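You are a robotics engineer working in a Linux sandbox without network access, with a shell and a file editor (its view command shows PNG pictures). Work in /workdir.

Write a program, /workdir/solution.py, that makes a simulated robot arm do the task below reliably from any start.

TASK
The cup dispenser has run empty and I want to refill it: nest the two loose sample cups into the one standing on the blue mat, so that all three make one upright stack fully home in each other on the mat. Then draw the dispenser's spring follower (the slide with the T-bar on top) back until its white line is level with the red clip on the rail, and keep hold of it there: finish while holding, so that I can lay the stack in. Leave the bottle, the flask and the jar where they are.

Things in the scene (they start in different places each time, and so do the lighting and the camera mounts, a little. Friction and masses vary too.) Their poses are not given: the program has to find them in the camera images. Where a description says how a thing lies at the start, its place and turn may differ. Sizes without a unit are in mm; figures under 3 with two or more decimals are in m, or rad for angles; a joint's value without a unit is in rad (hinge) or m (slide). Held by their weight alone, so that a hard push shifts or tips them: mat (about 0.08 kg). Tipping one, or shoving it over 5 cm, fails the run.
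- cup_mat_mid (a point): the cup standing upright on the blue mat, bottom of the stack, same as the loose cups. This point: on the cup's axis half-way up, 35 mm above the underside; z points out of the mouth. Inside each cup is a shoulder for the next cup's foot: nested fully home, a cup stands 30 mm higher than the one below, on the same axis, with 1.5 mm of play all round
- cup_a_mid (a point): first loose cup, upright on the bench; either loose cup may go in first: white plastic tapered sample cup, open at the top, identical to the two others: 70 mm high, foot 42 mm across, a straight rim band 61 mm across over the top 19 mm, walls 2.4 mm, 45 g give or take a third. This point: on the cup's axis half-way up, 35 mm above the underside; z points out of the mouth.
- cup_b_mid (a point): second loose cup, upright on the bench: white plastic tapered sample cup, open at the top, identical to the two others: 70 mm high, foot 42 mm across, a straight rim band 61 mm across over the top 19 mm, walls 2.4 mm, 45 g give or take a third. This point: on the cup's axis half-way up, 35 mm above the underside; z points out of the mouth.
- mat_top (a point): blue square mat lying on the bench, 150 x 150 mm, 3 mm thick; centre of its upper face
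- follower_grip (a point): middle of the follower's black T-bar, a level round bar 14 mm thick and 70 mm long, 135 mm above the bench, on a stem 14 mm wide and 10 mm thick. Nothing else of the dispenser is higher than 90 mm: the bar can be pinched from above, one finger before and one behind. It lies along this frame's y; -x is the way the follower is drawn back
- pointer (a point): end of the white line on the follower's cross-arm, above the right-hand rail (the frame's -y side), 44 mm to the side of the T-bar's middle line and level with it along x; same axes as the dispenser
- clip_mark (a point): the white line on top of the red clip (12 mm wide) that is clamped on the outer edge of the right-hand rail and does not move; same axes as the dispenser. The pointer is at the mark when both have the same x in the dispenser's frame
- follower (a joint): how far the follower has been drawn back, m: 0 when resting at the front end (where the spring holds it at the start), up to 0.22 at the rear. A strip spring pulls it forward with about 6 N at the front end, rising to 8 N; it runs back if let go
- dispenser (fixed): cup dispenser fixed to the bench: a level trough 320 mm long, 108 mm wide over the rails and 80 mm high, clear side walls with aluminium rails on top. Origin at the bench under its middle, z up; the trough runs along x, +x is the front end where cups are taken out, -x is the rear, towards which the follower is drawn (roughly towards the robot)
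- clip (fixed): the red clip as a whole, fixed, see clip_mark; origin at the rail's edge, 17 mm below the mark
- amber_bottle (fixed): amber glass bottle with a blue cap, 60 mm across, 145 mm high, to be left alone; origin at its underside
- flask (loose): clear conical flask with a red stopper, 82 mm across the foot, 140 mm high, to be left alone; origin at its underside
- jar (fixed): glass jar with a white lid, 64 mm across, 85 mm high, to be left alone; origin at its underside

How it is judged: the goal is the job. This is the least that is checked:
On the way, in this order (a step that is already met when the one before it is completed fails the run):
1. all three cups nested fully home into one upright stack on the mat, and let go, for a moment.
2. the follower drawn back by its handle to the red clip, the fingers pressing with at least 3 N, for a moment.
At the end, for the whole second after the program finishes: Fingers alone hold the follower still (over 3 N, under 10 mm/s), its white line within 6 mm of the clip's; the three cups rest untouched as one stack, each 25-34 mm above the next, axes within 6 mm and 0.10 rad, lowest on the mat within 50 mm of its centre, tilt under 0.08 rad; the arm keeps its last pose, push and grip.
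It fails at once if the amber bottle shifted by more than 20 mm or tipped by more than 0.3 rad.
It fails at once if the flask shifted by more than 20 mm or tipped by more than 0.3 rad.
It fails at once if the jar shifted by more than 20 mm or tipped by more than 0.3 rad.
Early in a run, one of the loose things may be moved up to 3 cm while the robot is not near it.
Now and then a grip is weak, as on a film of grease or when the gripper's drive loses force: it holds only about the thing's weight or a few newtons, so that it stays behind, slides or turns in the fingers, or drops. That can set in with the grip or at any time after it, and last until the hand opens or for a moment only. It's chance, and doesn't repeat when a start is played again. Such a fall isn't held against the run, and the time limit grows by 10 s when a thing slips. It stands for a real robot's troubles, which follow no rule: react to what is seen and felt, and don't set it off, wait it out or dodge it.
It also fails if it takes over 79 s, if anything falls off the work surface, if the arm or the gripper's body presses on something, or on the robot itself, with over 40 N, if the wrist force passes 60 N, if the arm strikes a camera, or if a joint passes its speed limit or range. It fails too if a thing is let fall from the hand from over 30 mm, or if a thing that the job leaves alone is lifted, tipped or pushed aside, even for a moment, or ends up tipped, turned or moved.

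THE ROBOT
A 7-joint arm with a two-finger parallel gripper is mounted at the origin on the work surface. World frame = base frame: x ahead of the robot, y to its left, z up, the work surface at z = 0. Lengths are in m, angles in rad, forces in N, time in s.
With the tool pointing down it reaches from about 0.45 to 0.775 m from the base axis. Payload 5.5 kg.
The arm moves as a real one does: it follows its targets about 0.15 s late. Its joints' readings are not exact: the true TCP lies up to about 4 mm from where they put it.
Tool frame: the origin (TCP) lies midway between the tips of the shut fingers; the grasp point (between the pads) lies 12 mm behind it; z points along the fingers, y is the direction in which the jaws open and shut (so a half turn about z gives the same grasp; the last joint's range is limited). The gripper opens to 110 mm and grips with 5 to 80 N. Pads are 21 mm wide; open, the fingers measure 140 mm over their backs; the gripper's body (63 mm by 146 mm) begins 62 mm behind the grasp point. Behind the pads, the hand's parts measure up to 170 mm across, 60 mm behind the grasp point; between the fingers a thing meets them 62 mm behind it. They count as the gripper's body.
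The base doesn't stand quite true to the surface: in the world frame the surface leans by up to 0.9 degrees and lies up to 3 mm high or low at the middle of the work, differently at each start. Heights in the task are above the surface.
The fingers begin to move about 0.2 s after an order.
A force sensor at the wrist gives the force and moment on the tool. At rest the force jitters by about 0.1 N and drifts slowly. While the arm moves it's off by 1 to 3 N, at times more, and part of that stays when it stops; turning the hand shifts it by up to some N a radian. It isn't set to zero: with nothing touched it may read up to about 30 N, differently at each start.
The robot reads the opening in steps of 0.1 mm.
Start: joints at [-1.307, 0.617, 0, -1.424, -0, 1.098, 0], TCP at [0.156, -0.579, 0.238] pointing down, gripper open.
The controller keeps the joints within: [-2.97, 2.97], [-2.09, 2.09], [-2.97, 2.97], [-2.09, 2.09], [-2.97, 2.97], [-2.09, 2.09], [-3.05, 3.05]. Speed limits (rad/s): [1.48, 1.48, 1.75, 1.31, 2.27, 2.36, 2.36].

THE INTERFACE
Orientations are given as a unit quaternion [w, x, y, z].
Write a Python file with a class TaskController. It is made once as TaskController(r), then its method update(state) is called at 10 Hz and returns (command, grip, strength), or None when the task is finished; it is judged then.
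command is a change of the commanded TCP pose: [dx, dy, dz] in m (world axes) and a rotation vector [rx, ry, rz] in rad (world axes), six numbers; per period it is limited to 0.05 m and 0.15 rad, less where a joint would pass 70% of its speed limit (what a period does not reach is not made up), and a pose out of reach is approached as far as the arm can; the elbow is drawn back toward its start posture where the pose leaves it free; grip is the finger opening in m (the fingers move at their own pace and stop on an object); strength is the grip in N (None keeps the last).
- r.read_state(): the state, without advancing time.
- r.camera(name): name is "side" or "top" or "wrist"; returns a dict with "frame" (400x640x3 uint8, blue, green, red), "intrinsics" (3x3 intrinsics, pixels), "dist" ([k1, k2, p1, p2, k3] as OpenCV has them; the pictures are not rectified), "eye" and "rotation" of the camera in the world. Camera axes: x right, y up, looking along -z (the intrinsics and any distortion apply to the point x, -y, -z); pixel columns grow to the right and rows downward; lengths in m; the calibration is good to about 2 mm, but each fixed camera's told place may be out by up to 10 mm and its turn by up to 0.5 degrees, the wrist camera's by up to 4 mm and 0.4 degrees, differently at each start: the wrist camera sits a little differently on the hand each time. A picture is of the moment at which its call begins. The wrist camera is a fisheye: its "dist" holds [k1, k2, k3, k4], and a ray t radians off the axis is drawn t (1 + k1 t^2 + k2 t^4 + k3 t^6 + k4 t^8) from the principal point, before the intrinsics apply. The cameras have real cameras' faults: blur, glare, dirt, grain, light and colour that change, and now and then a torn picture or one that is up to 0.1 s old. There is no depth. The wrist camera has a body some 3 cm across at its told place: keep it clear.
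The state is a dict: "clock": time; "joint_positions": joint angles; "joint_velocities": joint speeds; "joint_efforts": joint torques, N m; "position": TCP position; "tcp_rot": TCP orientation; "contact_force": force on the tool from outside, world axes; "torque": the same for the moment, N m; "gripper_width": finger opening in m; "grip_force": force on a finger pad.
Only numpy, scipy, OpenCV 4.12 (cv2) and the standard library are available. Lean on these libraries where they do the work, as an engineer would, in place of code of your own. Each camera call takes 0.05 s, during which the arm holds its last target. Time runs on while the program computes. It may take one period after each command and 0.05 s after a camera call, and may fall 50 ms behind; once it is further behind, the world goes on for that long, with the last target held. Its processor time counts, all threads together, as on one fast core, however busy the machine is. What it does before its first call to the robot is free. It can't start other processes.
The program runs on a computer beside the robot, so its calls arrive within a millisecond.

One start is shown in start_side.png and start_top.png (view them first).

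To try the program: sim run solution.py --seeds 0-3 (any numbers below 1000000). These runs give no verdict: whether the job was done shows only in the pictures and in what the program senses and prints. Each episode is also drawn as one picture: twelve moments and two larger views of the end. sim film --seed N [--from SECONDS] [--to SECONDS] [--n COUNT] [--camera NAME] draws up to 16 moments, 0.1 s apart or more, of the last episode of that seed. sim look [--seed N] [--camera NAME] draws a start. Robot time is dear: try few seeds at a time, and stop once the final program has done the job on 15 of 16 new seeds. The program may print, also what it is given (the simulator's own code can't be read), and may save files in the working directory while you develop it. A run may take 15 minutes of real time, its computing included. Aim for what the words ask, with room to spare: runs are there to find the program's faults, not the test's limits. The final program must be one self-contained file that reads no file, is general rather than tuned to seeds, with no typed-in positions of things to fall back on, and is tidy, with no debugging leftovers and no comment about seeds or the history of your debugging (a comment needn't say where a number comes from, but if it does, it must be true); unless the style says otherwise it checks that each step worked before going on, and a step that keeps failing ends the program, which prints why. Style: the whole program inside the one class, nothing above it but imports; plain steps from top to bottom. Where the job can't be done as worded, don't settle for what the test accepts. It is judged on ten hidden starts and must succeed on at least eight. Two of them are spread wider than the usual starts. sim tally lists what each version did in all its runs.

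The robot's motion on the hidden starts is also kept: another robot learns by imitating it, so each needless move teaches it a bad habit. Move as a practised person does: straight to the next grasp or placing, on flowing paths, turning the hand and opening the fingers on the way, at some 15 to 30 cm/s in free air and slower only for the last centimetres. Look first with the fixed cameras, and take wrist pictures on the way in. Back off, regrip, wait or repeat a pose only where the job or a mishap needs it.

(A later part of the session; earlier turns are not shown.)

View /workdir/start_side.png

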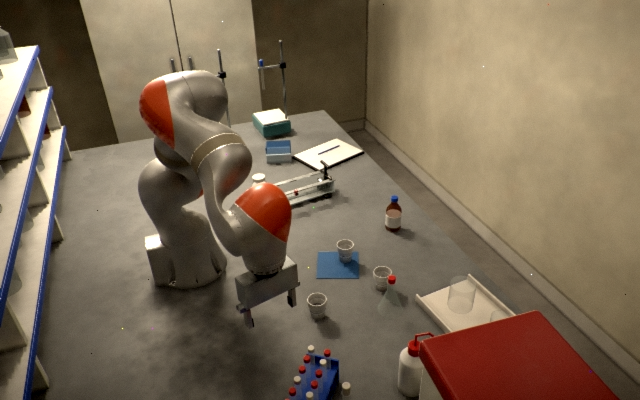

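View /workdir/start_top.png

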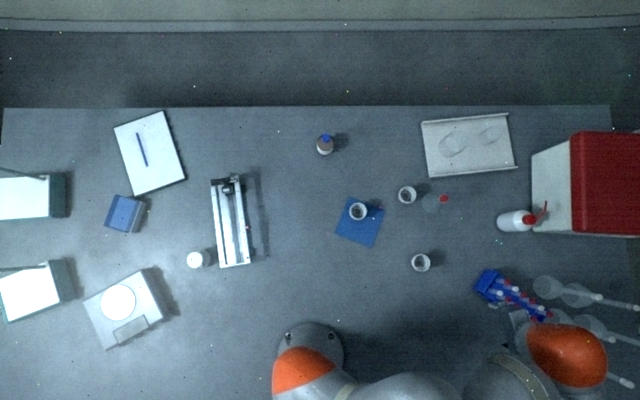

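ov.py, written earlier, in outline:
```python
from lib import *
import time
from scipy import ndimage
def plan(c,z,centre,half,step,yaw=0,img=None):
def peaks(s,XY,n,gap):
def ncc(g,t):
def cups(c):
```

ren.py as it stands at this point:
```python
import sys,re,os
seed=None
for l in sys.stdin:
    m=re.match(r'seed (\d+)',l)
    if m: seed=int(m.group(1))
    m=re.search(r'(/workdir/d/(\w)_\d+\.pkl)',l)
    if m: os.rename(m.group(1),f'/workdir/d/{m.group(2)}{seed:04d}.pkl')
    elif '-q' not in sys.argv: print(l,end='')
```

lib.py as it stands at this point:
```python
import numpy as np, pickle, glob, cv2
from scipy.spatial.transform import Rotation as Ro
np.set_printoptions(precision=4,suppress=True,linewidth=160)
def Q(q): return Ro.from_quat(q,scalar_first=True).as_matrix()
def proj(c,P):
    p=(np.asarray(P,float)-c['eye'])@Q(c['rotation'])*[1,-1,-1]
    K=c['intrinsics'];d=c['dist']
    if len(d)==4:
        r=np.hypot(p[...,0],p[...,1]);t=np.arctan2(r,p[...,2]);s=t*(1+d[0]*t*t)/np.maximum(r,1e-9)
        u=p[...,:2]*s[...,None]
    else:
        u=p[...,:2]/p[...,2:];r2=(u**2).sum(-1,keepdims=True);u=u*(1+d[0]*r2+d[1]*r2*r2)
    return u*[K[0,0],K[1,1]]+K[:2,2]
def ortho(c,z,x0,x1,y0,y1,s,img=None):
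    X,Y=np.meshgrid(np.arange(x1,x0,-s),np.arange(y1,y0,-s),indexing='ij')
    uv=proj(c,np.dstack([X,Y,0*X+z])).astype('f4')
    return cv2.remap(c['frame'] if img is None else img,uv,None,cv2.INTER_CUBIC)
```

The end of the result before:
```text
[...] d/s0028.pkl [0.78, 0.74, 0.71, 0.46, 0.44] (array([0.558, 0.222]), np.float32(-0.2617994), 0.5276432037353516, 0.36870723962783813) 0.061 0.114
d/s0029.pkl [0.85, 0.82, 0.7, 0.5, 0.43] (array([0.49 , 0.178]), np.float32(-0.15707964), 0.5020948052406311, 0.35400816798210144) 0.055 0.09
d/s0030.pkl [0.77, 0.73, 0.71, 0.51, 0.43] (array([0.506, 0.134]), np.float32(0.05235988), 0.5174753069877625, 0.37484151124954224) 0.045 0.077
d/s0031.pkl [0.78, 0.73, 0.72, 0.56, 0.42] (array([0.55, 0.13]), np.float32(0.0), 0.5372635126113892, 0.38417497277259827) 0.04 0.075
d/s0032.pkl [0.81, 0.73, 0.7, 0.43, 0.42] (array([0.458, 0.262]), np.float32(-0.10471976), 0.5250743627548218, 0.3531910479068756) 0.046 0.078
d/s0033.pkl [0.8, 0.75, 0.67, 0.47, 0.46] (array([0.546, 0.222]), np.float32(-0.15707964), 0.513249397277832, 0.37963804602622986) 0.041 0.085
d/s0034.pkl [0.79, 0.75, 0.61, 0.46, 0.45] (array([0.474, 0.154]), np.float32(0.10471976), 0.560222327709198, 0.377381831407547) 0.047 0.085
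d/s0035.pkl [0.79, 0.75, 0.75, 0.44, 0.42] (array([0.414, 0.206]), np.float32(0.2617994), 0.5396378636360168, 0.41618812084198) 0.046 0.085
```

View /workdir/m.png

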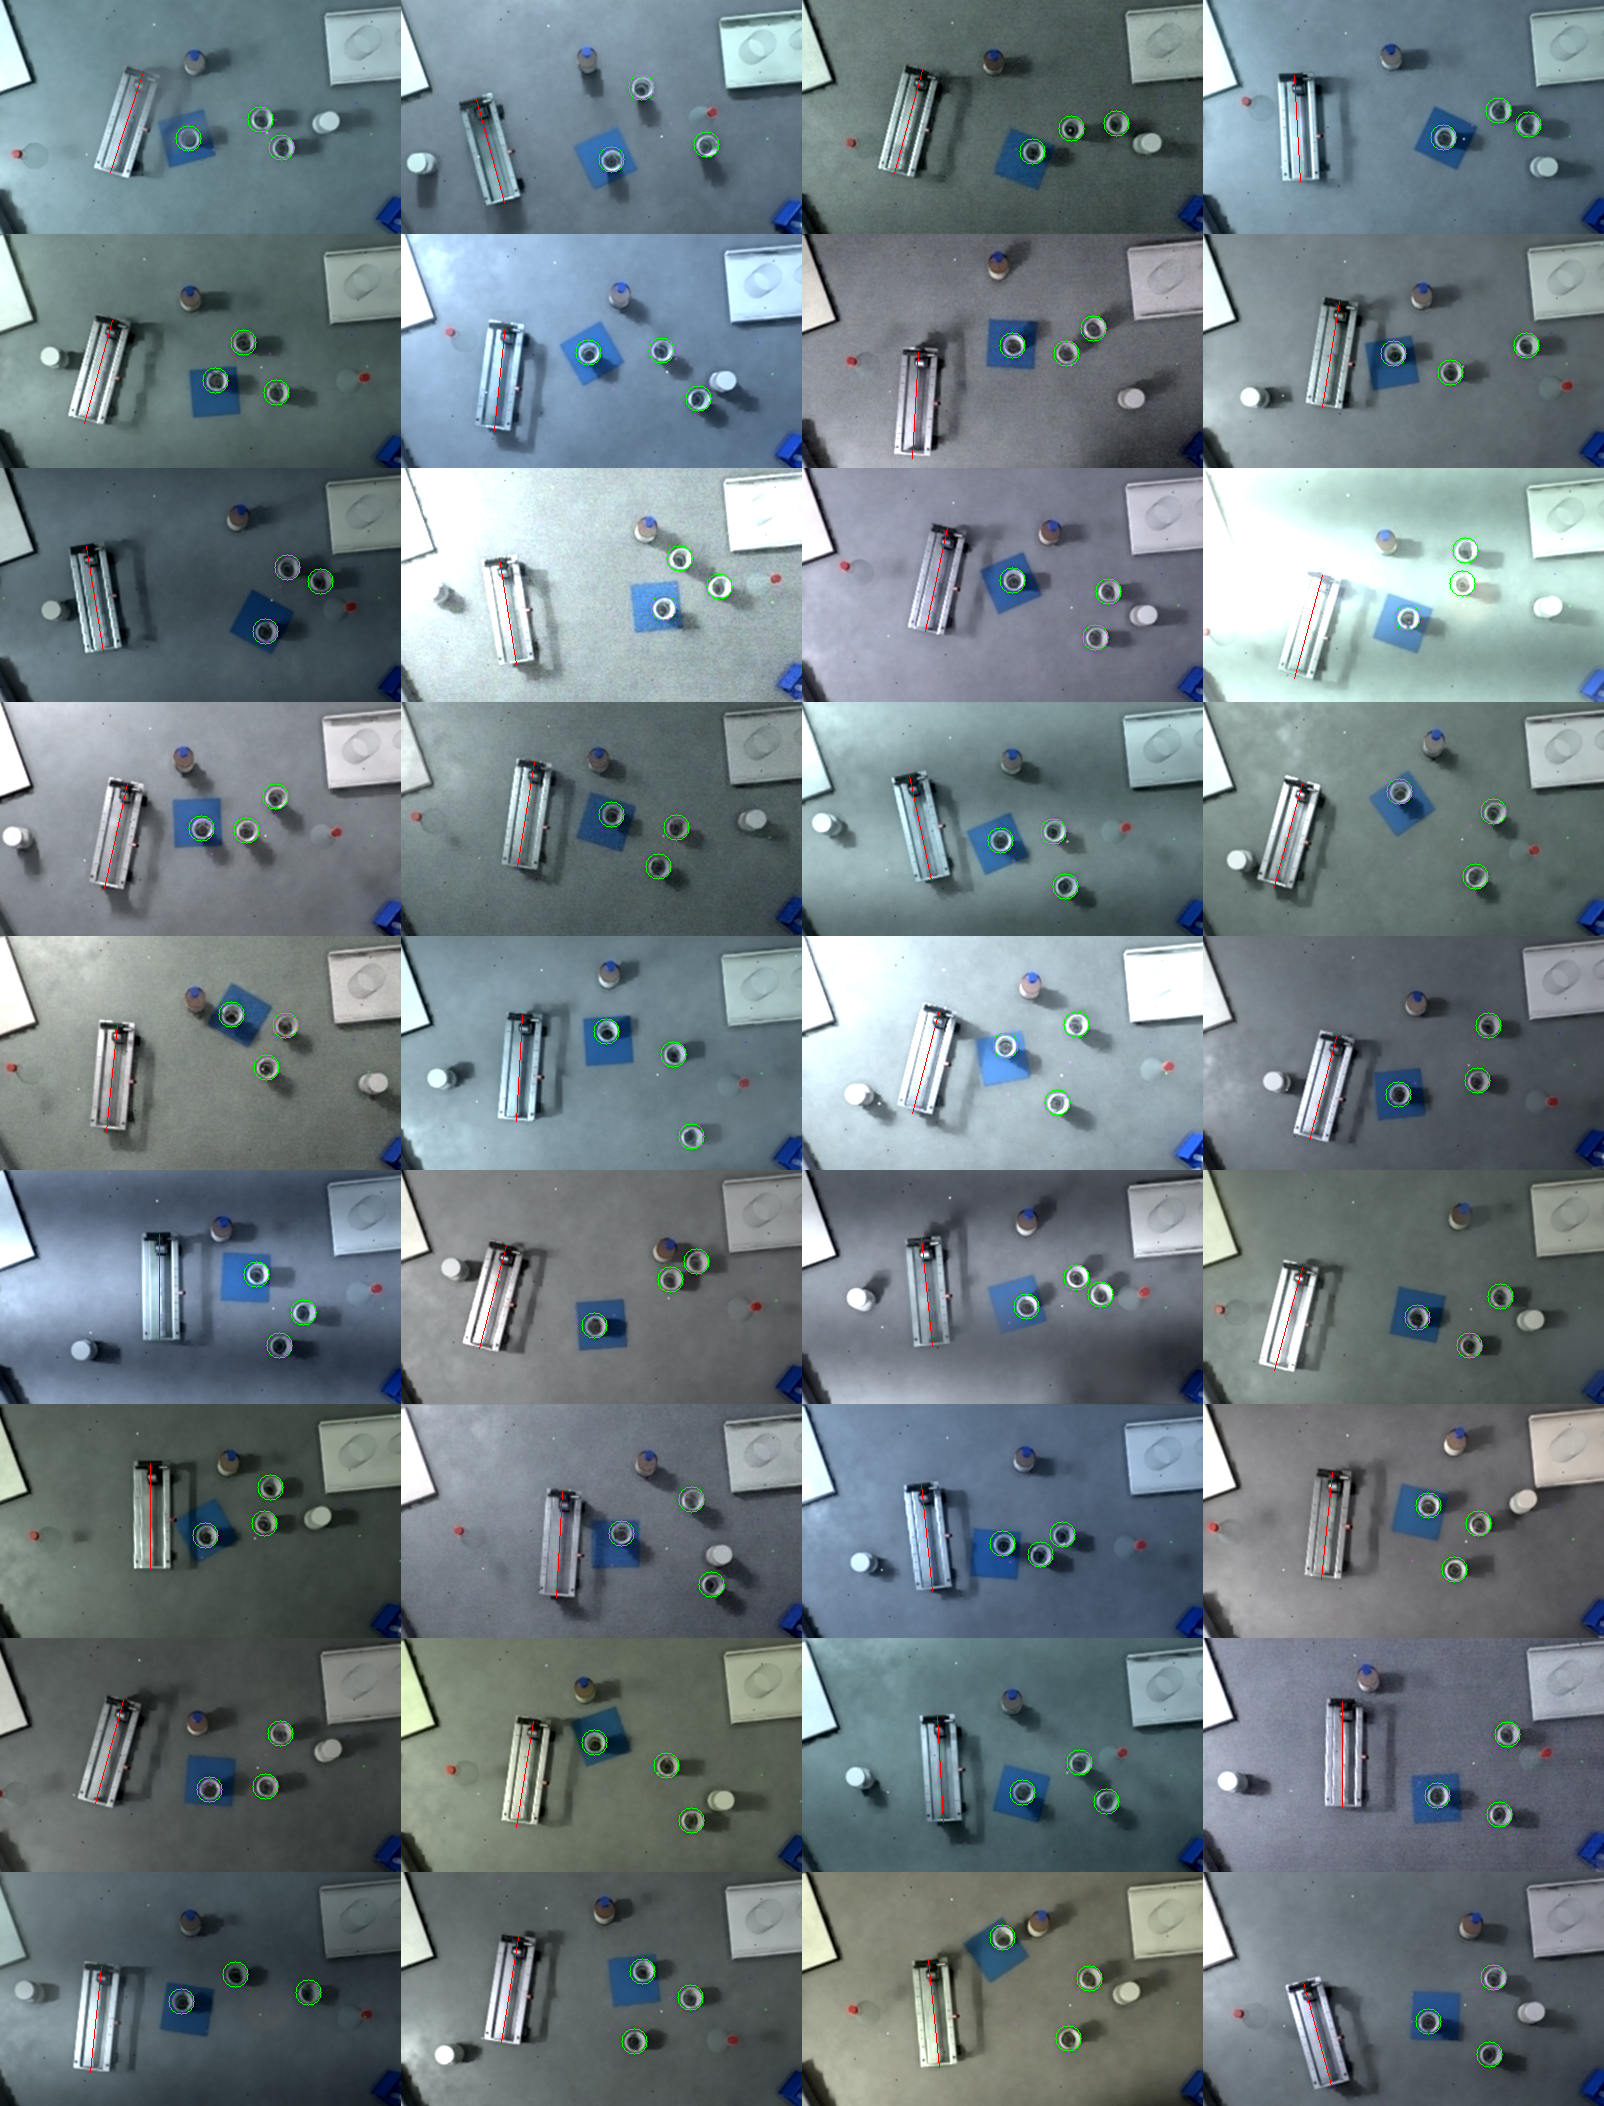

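```bash
cd /workdir; cat > probe1.py <<'E'
import sys;sys.path.insert(0,'/workdir')
from ov import *
class TaskController:
    def __init__(s,r): s.r=r;s.g=s.run();s.log=[];s.pics=[];s.w=.11
    def update(s,st):
        s.st=st
        try:
            c=next(s.g);s.log.append((st,s.p.copy()));return c,s.w,20
        except StopIteration:
            name='/workdir/d/w_%d.pkl'%time.time_ns();pickle.dump(dict(log=s.log,pics=s.pics,cups=s.cups,D=s.D),open(name,'wb'));print(name)
    def go(s,p,yaw,tag,v=.25,mv=0):
        p=np.array(p);p0=s.p.copy();R0=s.R
        R1=Ro.from_euler('z',yaw)*Ro.from_euler('x',np.pi);rv=(R1*R0.inv()).as_rotvec()
        n=int(max(np.linalg.norm(p-p0)/v*15,np.linalg.norm(rv)*15,4))
        for i in range(1,n+1):
            f=(1-np.cos(np.pi*i/n))/2;q=p0+f*(p-p0);R=Ro.from_rotvec(f*rv)*R0
            c=np.r_[q-s.p,(R*s.R.inv()).as_rotvec()];s.p=q;s.R=R
            if mv and i%3==0:s.pics.append((tag+'mv',s.r.read_state(),s.r.camera('wrist')))
            yield c
        for i in range(4): yield np.zeros(6)
        s.pics.append((tag,s.r.read_state(),s.r.camera('wrist')))
    def run(s):
        s.p=s.st['position'].copy();s.R=Ro.from_quat(s.st['tcp_rot'],scalar_first=True)
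        c=s.r.camera('top');cs=sorted([a for a,b in cups(c)[:3]],key=lambda a:a[1]);D=disp(c);s.cups=cs;s.D=D
        yield from s.go([*cs[0],.2],1.7,'c20',mv=1)
        yield from s.go([*cs[0],.14],1.7,'c14')
        yield from s.go([*cs[0],.095],1.7,'c09')
        yield from s.go([*cs[0],.19],1.7,'c19')
        yield from s.go([*cs[2],.19],1.7,'m19')
        u=np.array([np.cos(D[1]),np.sin(D[1])]);b=D[0]+.14*u
        yield from s.go([*b,.22],D[1]+np.pi/2,'d22',mv=1)
        yield from s.go([*b,.165],D[1]+np.pi/2,'d16')
        yield from s.go([*(b-.16*u),.13],D[1]+np.pi/2,'r13') if 0 else s.go([*(b-.16*u),.165],D[1]+np.pi/2,'r16')
E
sim run probe1.py --seeds 0,2,9,11 | python3 ren.py
python3 -c "
from lib import *
for k in (0,2,9,11):
    d=pickle.load(open(f'd/w{k:04d}.pkl','rb'));ims=[c['frame'] for t,s,c in d['pics'] if t in('c20','c14','c09','m19','d22','d16','r16')];ims.append([c['frame'] for t,s,c in d['pics'] if t=='d22mv'][-3])
    cv2.imwrite(f'm{k}.png',np.vstack([np.hstack(ims[i:i+2]) for i in range(0,8,2)]))
for s,p in d['log'][:60]: print(round(s['clock'],2),p,(s['position']-p)*1000,s['contact_force'])
"
```

```text
seed 0: ran (13.52 s, 0.07 s of it while the program computed)
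  peaks (forces smoothed over 0.04 s; joint_speed as a share of its limit): {'wrist_N': 2.78, 'joint_speed': 0.64}
  printed:
seed 2: ran (14.86 s, 0.11 s of it while the program computed)
  peaks (forces smoothed over 0.04 s; joint_speed as a share of its limit): {'wrist_N': 2.69, 'joint_speed': 0.65}
  printed:
seed 9: ran (15.0 s, 0.05 s of it while the program computed)
  peaks (forces smoothed over 0.04 s; joint_speed as a share of its limit): {'wrist_N': 2.73, 'joint_speed': 0.68}
  printed:
seed 11: ran (15.25 s, 0.05 s of it while the program computed)
  peaks (forces smoothed over 0.04 s; joint_speed as a share of its limit): {'wrist_N': 2.71, 'joint_speed': 0.63}
  printed:
seed 0 drawn, picture: /workdir/pics/film_44_0.png
seed 2 drawn, picture: /workdir/pics/film_44_2.png
seed 9 drawn, picture: /workdir/pics/film_44_9.png
seed 11 drawn, picture: /workdir/pics/film_44_11.png
4 run
0.0 [ 0.1574 -0.5786  0.2374] [-0.9438 -0.6502  0.0713] [-9.403   5.957  -7.1222]
0.2 [ 0.1602 -0.5767  0.2372] [-3.6592 -2.5563  0.2838] [-9.7492  5.7609 -6.7217]
0.3 [ 0.1649 -0.5734  0.2369] [-7.579  -5.2257  0.5623] [-9.4237  5.6556 -6.9185]
0.45 [ 0.1714 -0.5689  0.2364] [-11.3056  -7.8155   0.8612] [-9.8178  5.1731 -7.0882]
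0.55 [ 0.1797 -0.5632  0.2357] [-16.0684 -11.0917   1.2257] [-10.2861   5.6998  -7.3375]
0.65 [ 0.1897 -0.5564  0.235 ] [-20.4312 -14.0886   1.5186] [-9.4837  6.5128 -7.6874]
0.8 [ 0.2013 -0.5483  0.2341] [-22.6532 -15.6926   1.7297] [-9.7408  4.8272 -7.2047]
0.9 [ 0.2145 -0.5393  0.2331] [-27.9227 -19.3337   2.117 ] [-9.1239  4.5356 -7.0215]
1.0 [ 0.2291 -0.5292  0.232 ] [-31.9542 -22.1773   2.4204] [-9.7622  5.254  -6.2669]
1.15 [ 0.2451 -0.5182  0.2308] [-32.4472 -22.5375   2.4794] [-10.6993   4.9337  -8.5865]
1.25 [ 0.2622 -0.5064  0.2295] [-37.8469 -26.2975   2.8666] [-11.2477   6.8736  -7.5997]
1.35 [ 0.2805 -0.4938  0.2281] [-41.3273 -28.8031   3.1463] [-10.2734   4.7671  -7.9147]
1.5 [ 0.2997 -0.4806  0.2267] [-40.0009 -27.8524   3.0572] [-9.1814  4.554  -7.3375]
1.6 [ 0.3196 -0.4668  0.2252] [-45.1995 -31.5159   3.4441] [-11.908    5.4619  -6.8836]
1.7 [ 0.3403 -0.4526  0.2236] [-47.8564 -33.5053   3.6884] [-11.8309   5.824   -7.7678]
1.85 [ 0.3614 -0.438   0.222 ] [-44.8726 -31.2955   3.4249] [-10.3688   3.6485  -6.4854]
1.95 [ 0.3829 -0.4233  0.2204] [-49.4971 -34.586    3.7811] [-10.4882   5.6273  -7.4277]
2.05 [ 0.4045 -0.4084  0.2187] [-51.193  -35.8554   3.8996] [-9.9126  5.6461 -7.4379]
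2.2 [ 0.4261 -0.3935  0.2171] [-46.7006 -32.5568   3.5508] [-10.4962   4.6035  -8.6884]
2.3 [ 0.4475 -0.3787  0.2155] [-50.4439 -35.3178   3.8543] [-9.7206  3.6592 -6.403 ]
2.4 [ 0.4687 -0.3642  0.2139] [-51.0434 -35.8209   3.9264] [-9.0206  3.4939 -6.5535]
2.55 [ 0.4893 -0.3499  0.2123] [-45.3526 -31.6705   3.462 ] [-10.4069   5.007   -5.6918]
2.65 [ 0.5093 -0.3362  0.2108] [-47.9342 -33.6036   3.6844] [-8.7963  5.2331 -6.9277]
2.75 [ 0.5285 -0.3229  0.2094] [-47.3974 -33.2919   3.6742] [-9.7583  5.8312 -7.0858]
2.9 [ 0.5467 -0.3104  0.208 ] [-40.8982 -28.548    3.1303] [-10.3217   5.3525  -6.3751]
3.0 [ 0.5639 -0.2985  0.2067] [-42.1643 -29.5858   3.2529] [-9.9582  6.5796 -6.6121]
3.1 [ 0.5799 -0.2875  0.2055] [-40.5178 -28.4569   3.1395] [-8.7169  4.54   -5.6779]
3.25 [ 0.5945 -0.2775  0.2044] [-33.6458 -23.4494   2.5815] [-9.6155  4.7564 -7.5205]
3.35 [ 0.6076 -0.2684  0.2034] [-33.5039 -23.4675   2.6046] [-10.5338   5.7536  -7.093 ]
3.45 [ 0.6193 -0.2604  0.2025] [-30.8767 -21.6511   2.4036] [-8.2828  5.469  -6.0182]
3.6 [ 0.6293 -0.2535  0.2018] [-24.1136 -16.7591   1.8395] [-10.1775   4.8713  -6.6825]
3.7 [ 0.6375 -0.2478  0.2011] [-22.5773 -15.7907   1.751 ] [-10.7674   6.9666  -6.5132]
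3.8 [ 0.644  -0.2433  0.2006] [-19.1528 -13.3926   1.4888] [-9.705   6.0269 -8.9283]
3.95 [ 0.6487 -0.2401  0.2003] [-12.9284  -8.9512   0.9781] [-9.6765  6.7425 -6.8044]
4.05 [ 0.6516 -0.2382  0.2001] [-10.1279  -7.0447   0.7871] [-9.4587  6.4395 -6.8227]
4.15 [ 0.6525 -0.2375  0.2   ] [-6.1051 -4.2391  0.4625] [-10.0737   5.5965  -7.8337]
4.3 [ 0.6525 -0.2375  0.2   ] [-1.8129 -1.2281  0.116 ] [-9.8046  6.2688 -8.2517]
4.4 [ 0.6525 -0.2375  0.2   ] [-0.6251 -0.4224  0.0417] [-9.2151  6.043  -6.9956]
4.5 [ 0.6525 -0.2375  0.2   ] [-0.1796 -0.1191  0.015 ] [-9.5519  5.5686 -7.092 ]
4.6 [ 0.6525 -0.2375  0.2   ] [-0.0577 -0.052   0.0006] [-9.676   6.2689 -7.1719]
4.7 [ 0.6525 -0.2375  0.1912] [-0.0127 -0.0283  8.8014] [-9.7461  5.6974 -7.2257]
4.85 [ 0.6525 -0.2375  0.17  ] [ 0.0901 -0.0545 29.1166] [-9.2913  5.8627 -5.454 ]
4.95 [ 0.6525 -0.2375  0.1488] [ 0.2518 -0.1066 43.5983] [-8.4577  5.1067 -5.2535]
5.05 [ 0.6525 -0.2375  0.14  ] [ 0.3377 -0.1296 36.8083] [-10.7325   4.4781  -5.9486]
5.15 [ 0.6525 -0.2375  0.14  ] [ 0.128  -0.0543 18.3719] [-10.3425   7.09    -7.7719]
5.25 [ 0.6525 -0.2375  0.14  ] [-0.0939  0.0166  6.2048] [-9.5295  5.4685 -9.0093]
5.35 [ 0.6525 -0.2375  0.14  ] [-0.1158  0.0292  1.6889] [-9.5233  6.4053 -7.7504]
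5.45 [ 0.6525 -0.2375  0.14  ] [-0.0453  0.0019  0.4536] [-9.4234  5.9674 -7.0606]
5.55 [ 0.6525 -0.2375  0.1334] [-0.0113 -0.0113  6.7302] [-9.6405  6.0887 -7.083 ]
5.7 [ 0.6525 -0.2375  0.1175] [ 0.0804 -0.0417 21.8728] [-10.1042   4.9014  -6.0184]
5.8 [ 0.6525 -0.2375  0.1016] [ 0.2018 -0.1118 32.7362] [-9.5337  4.5835 -5.3817]
5.9 [ 0.6525 -0.2375  0.095 ] [ 0.238  -0.1106 27.6473] [-8.8616  6.4244 -6.0731]
6.0 [ 0.6525 -0.2375  0.095 ] [ 0.0565 -0.0422 13.8084] [-9.4237  5.5866 -9.4552]
6.1 [ 0.6525 -0.2375  0.095 ] [-0.1222  0.0233  4.6461] [-10.0786   5.7828  -7.9694]
6.2 [ 0.6525 -0.2375  0.095 ] [-0.1021  0.0348  1.2557] [-9.7492  5.9064 -7.2396]
6.3 [ 0.6525 -0.2375  0.095 ] [-0.0474 -0.0009  0.333 ] [-9.414   5.8134 -7.2494]
6.4 [ 0.6525 -0.2375  0.1041] [-0.0072 -0.0069 -8.9655] [-9.5441  5.9232 -7.0518]
6.55 [ 0.6525 -0.2375  0.1278] [ -0.0974   0.026  -31.8844] [-9.7075  6.2874 -8.4387]
6.65 [ 0.6525 -0.2375  0.1572] [ -0.2193   0.0717 -54.1542] [ -9.2676   6.641  -10.3804]
6.75 [ 0.6525 -0.2375  0.1809] [ -0.0451   0.0175 -60.0976] [-9.3166  6.9432 -7.8064]
```

View /workdir/m0.png

View /workdir/m11.png

View /workdir/m9.png

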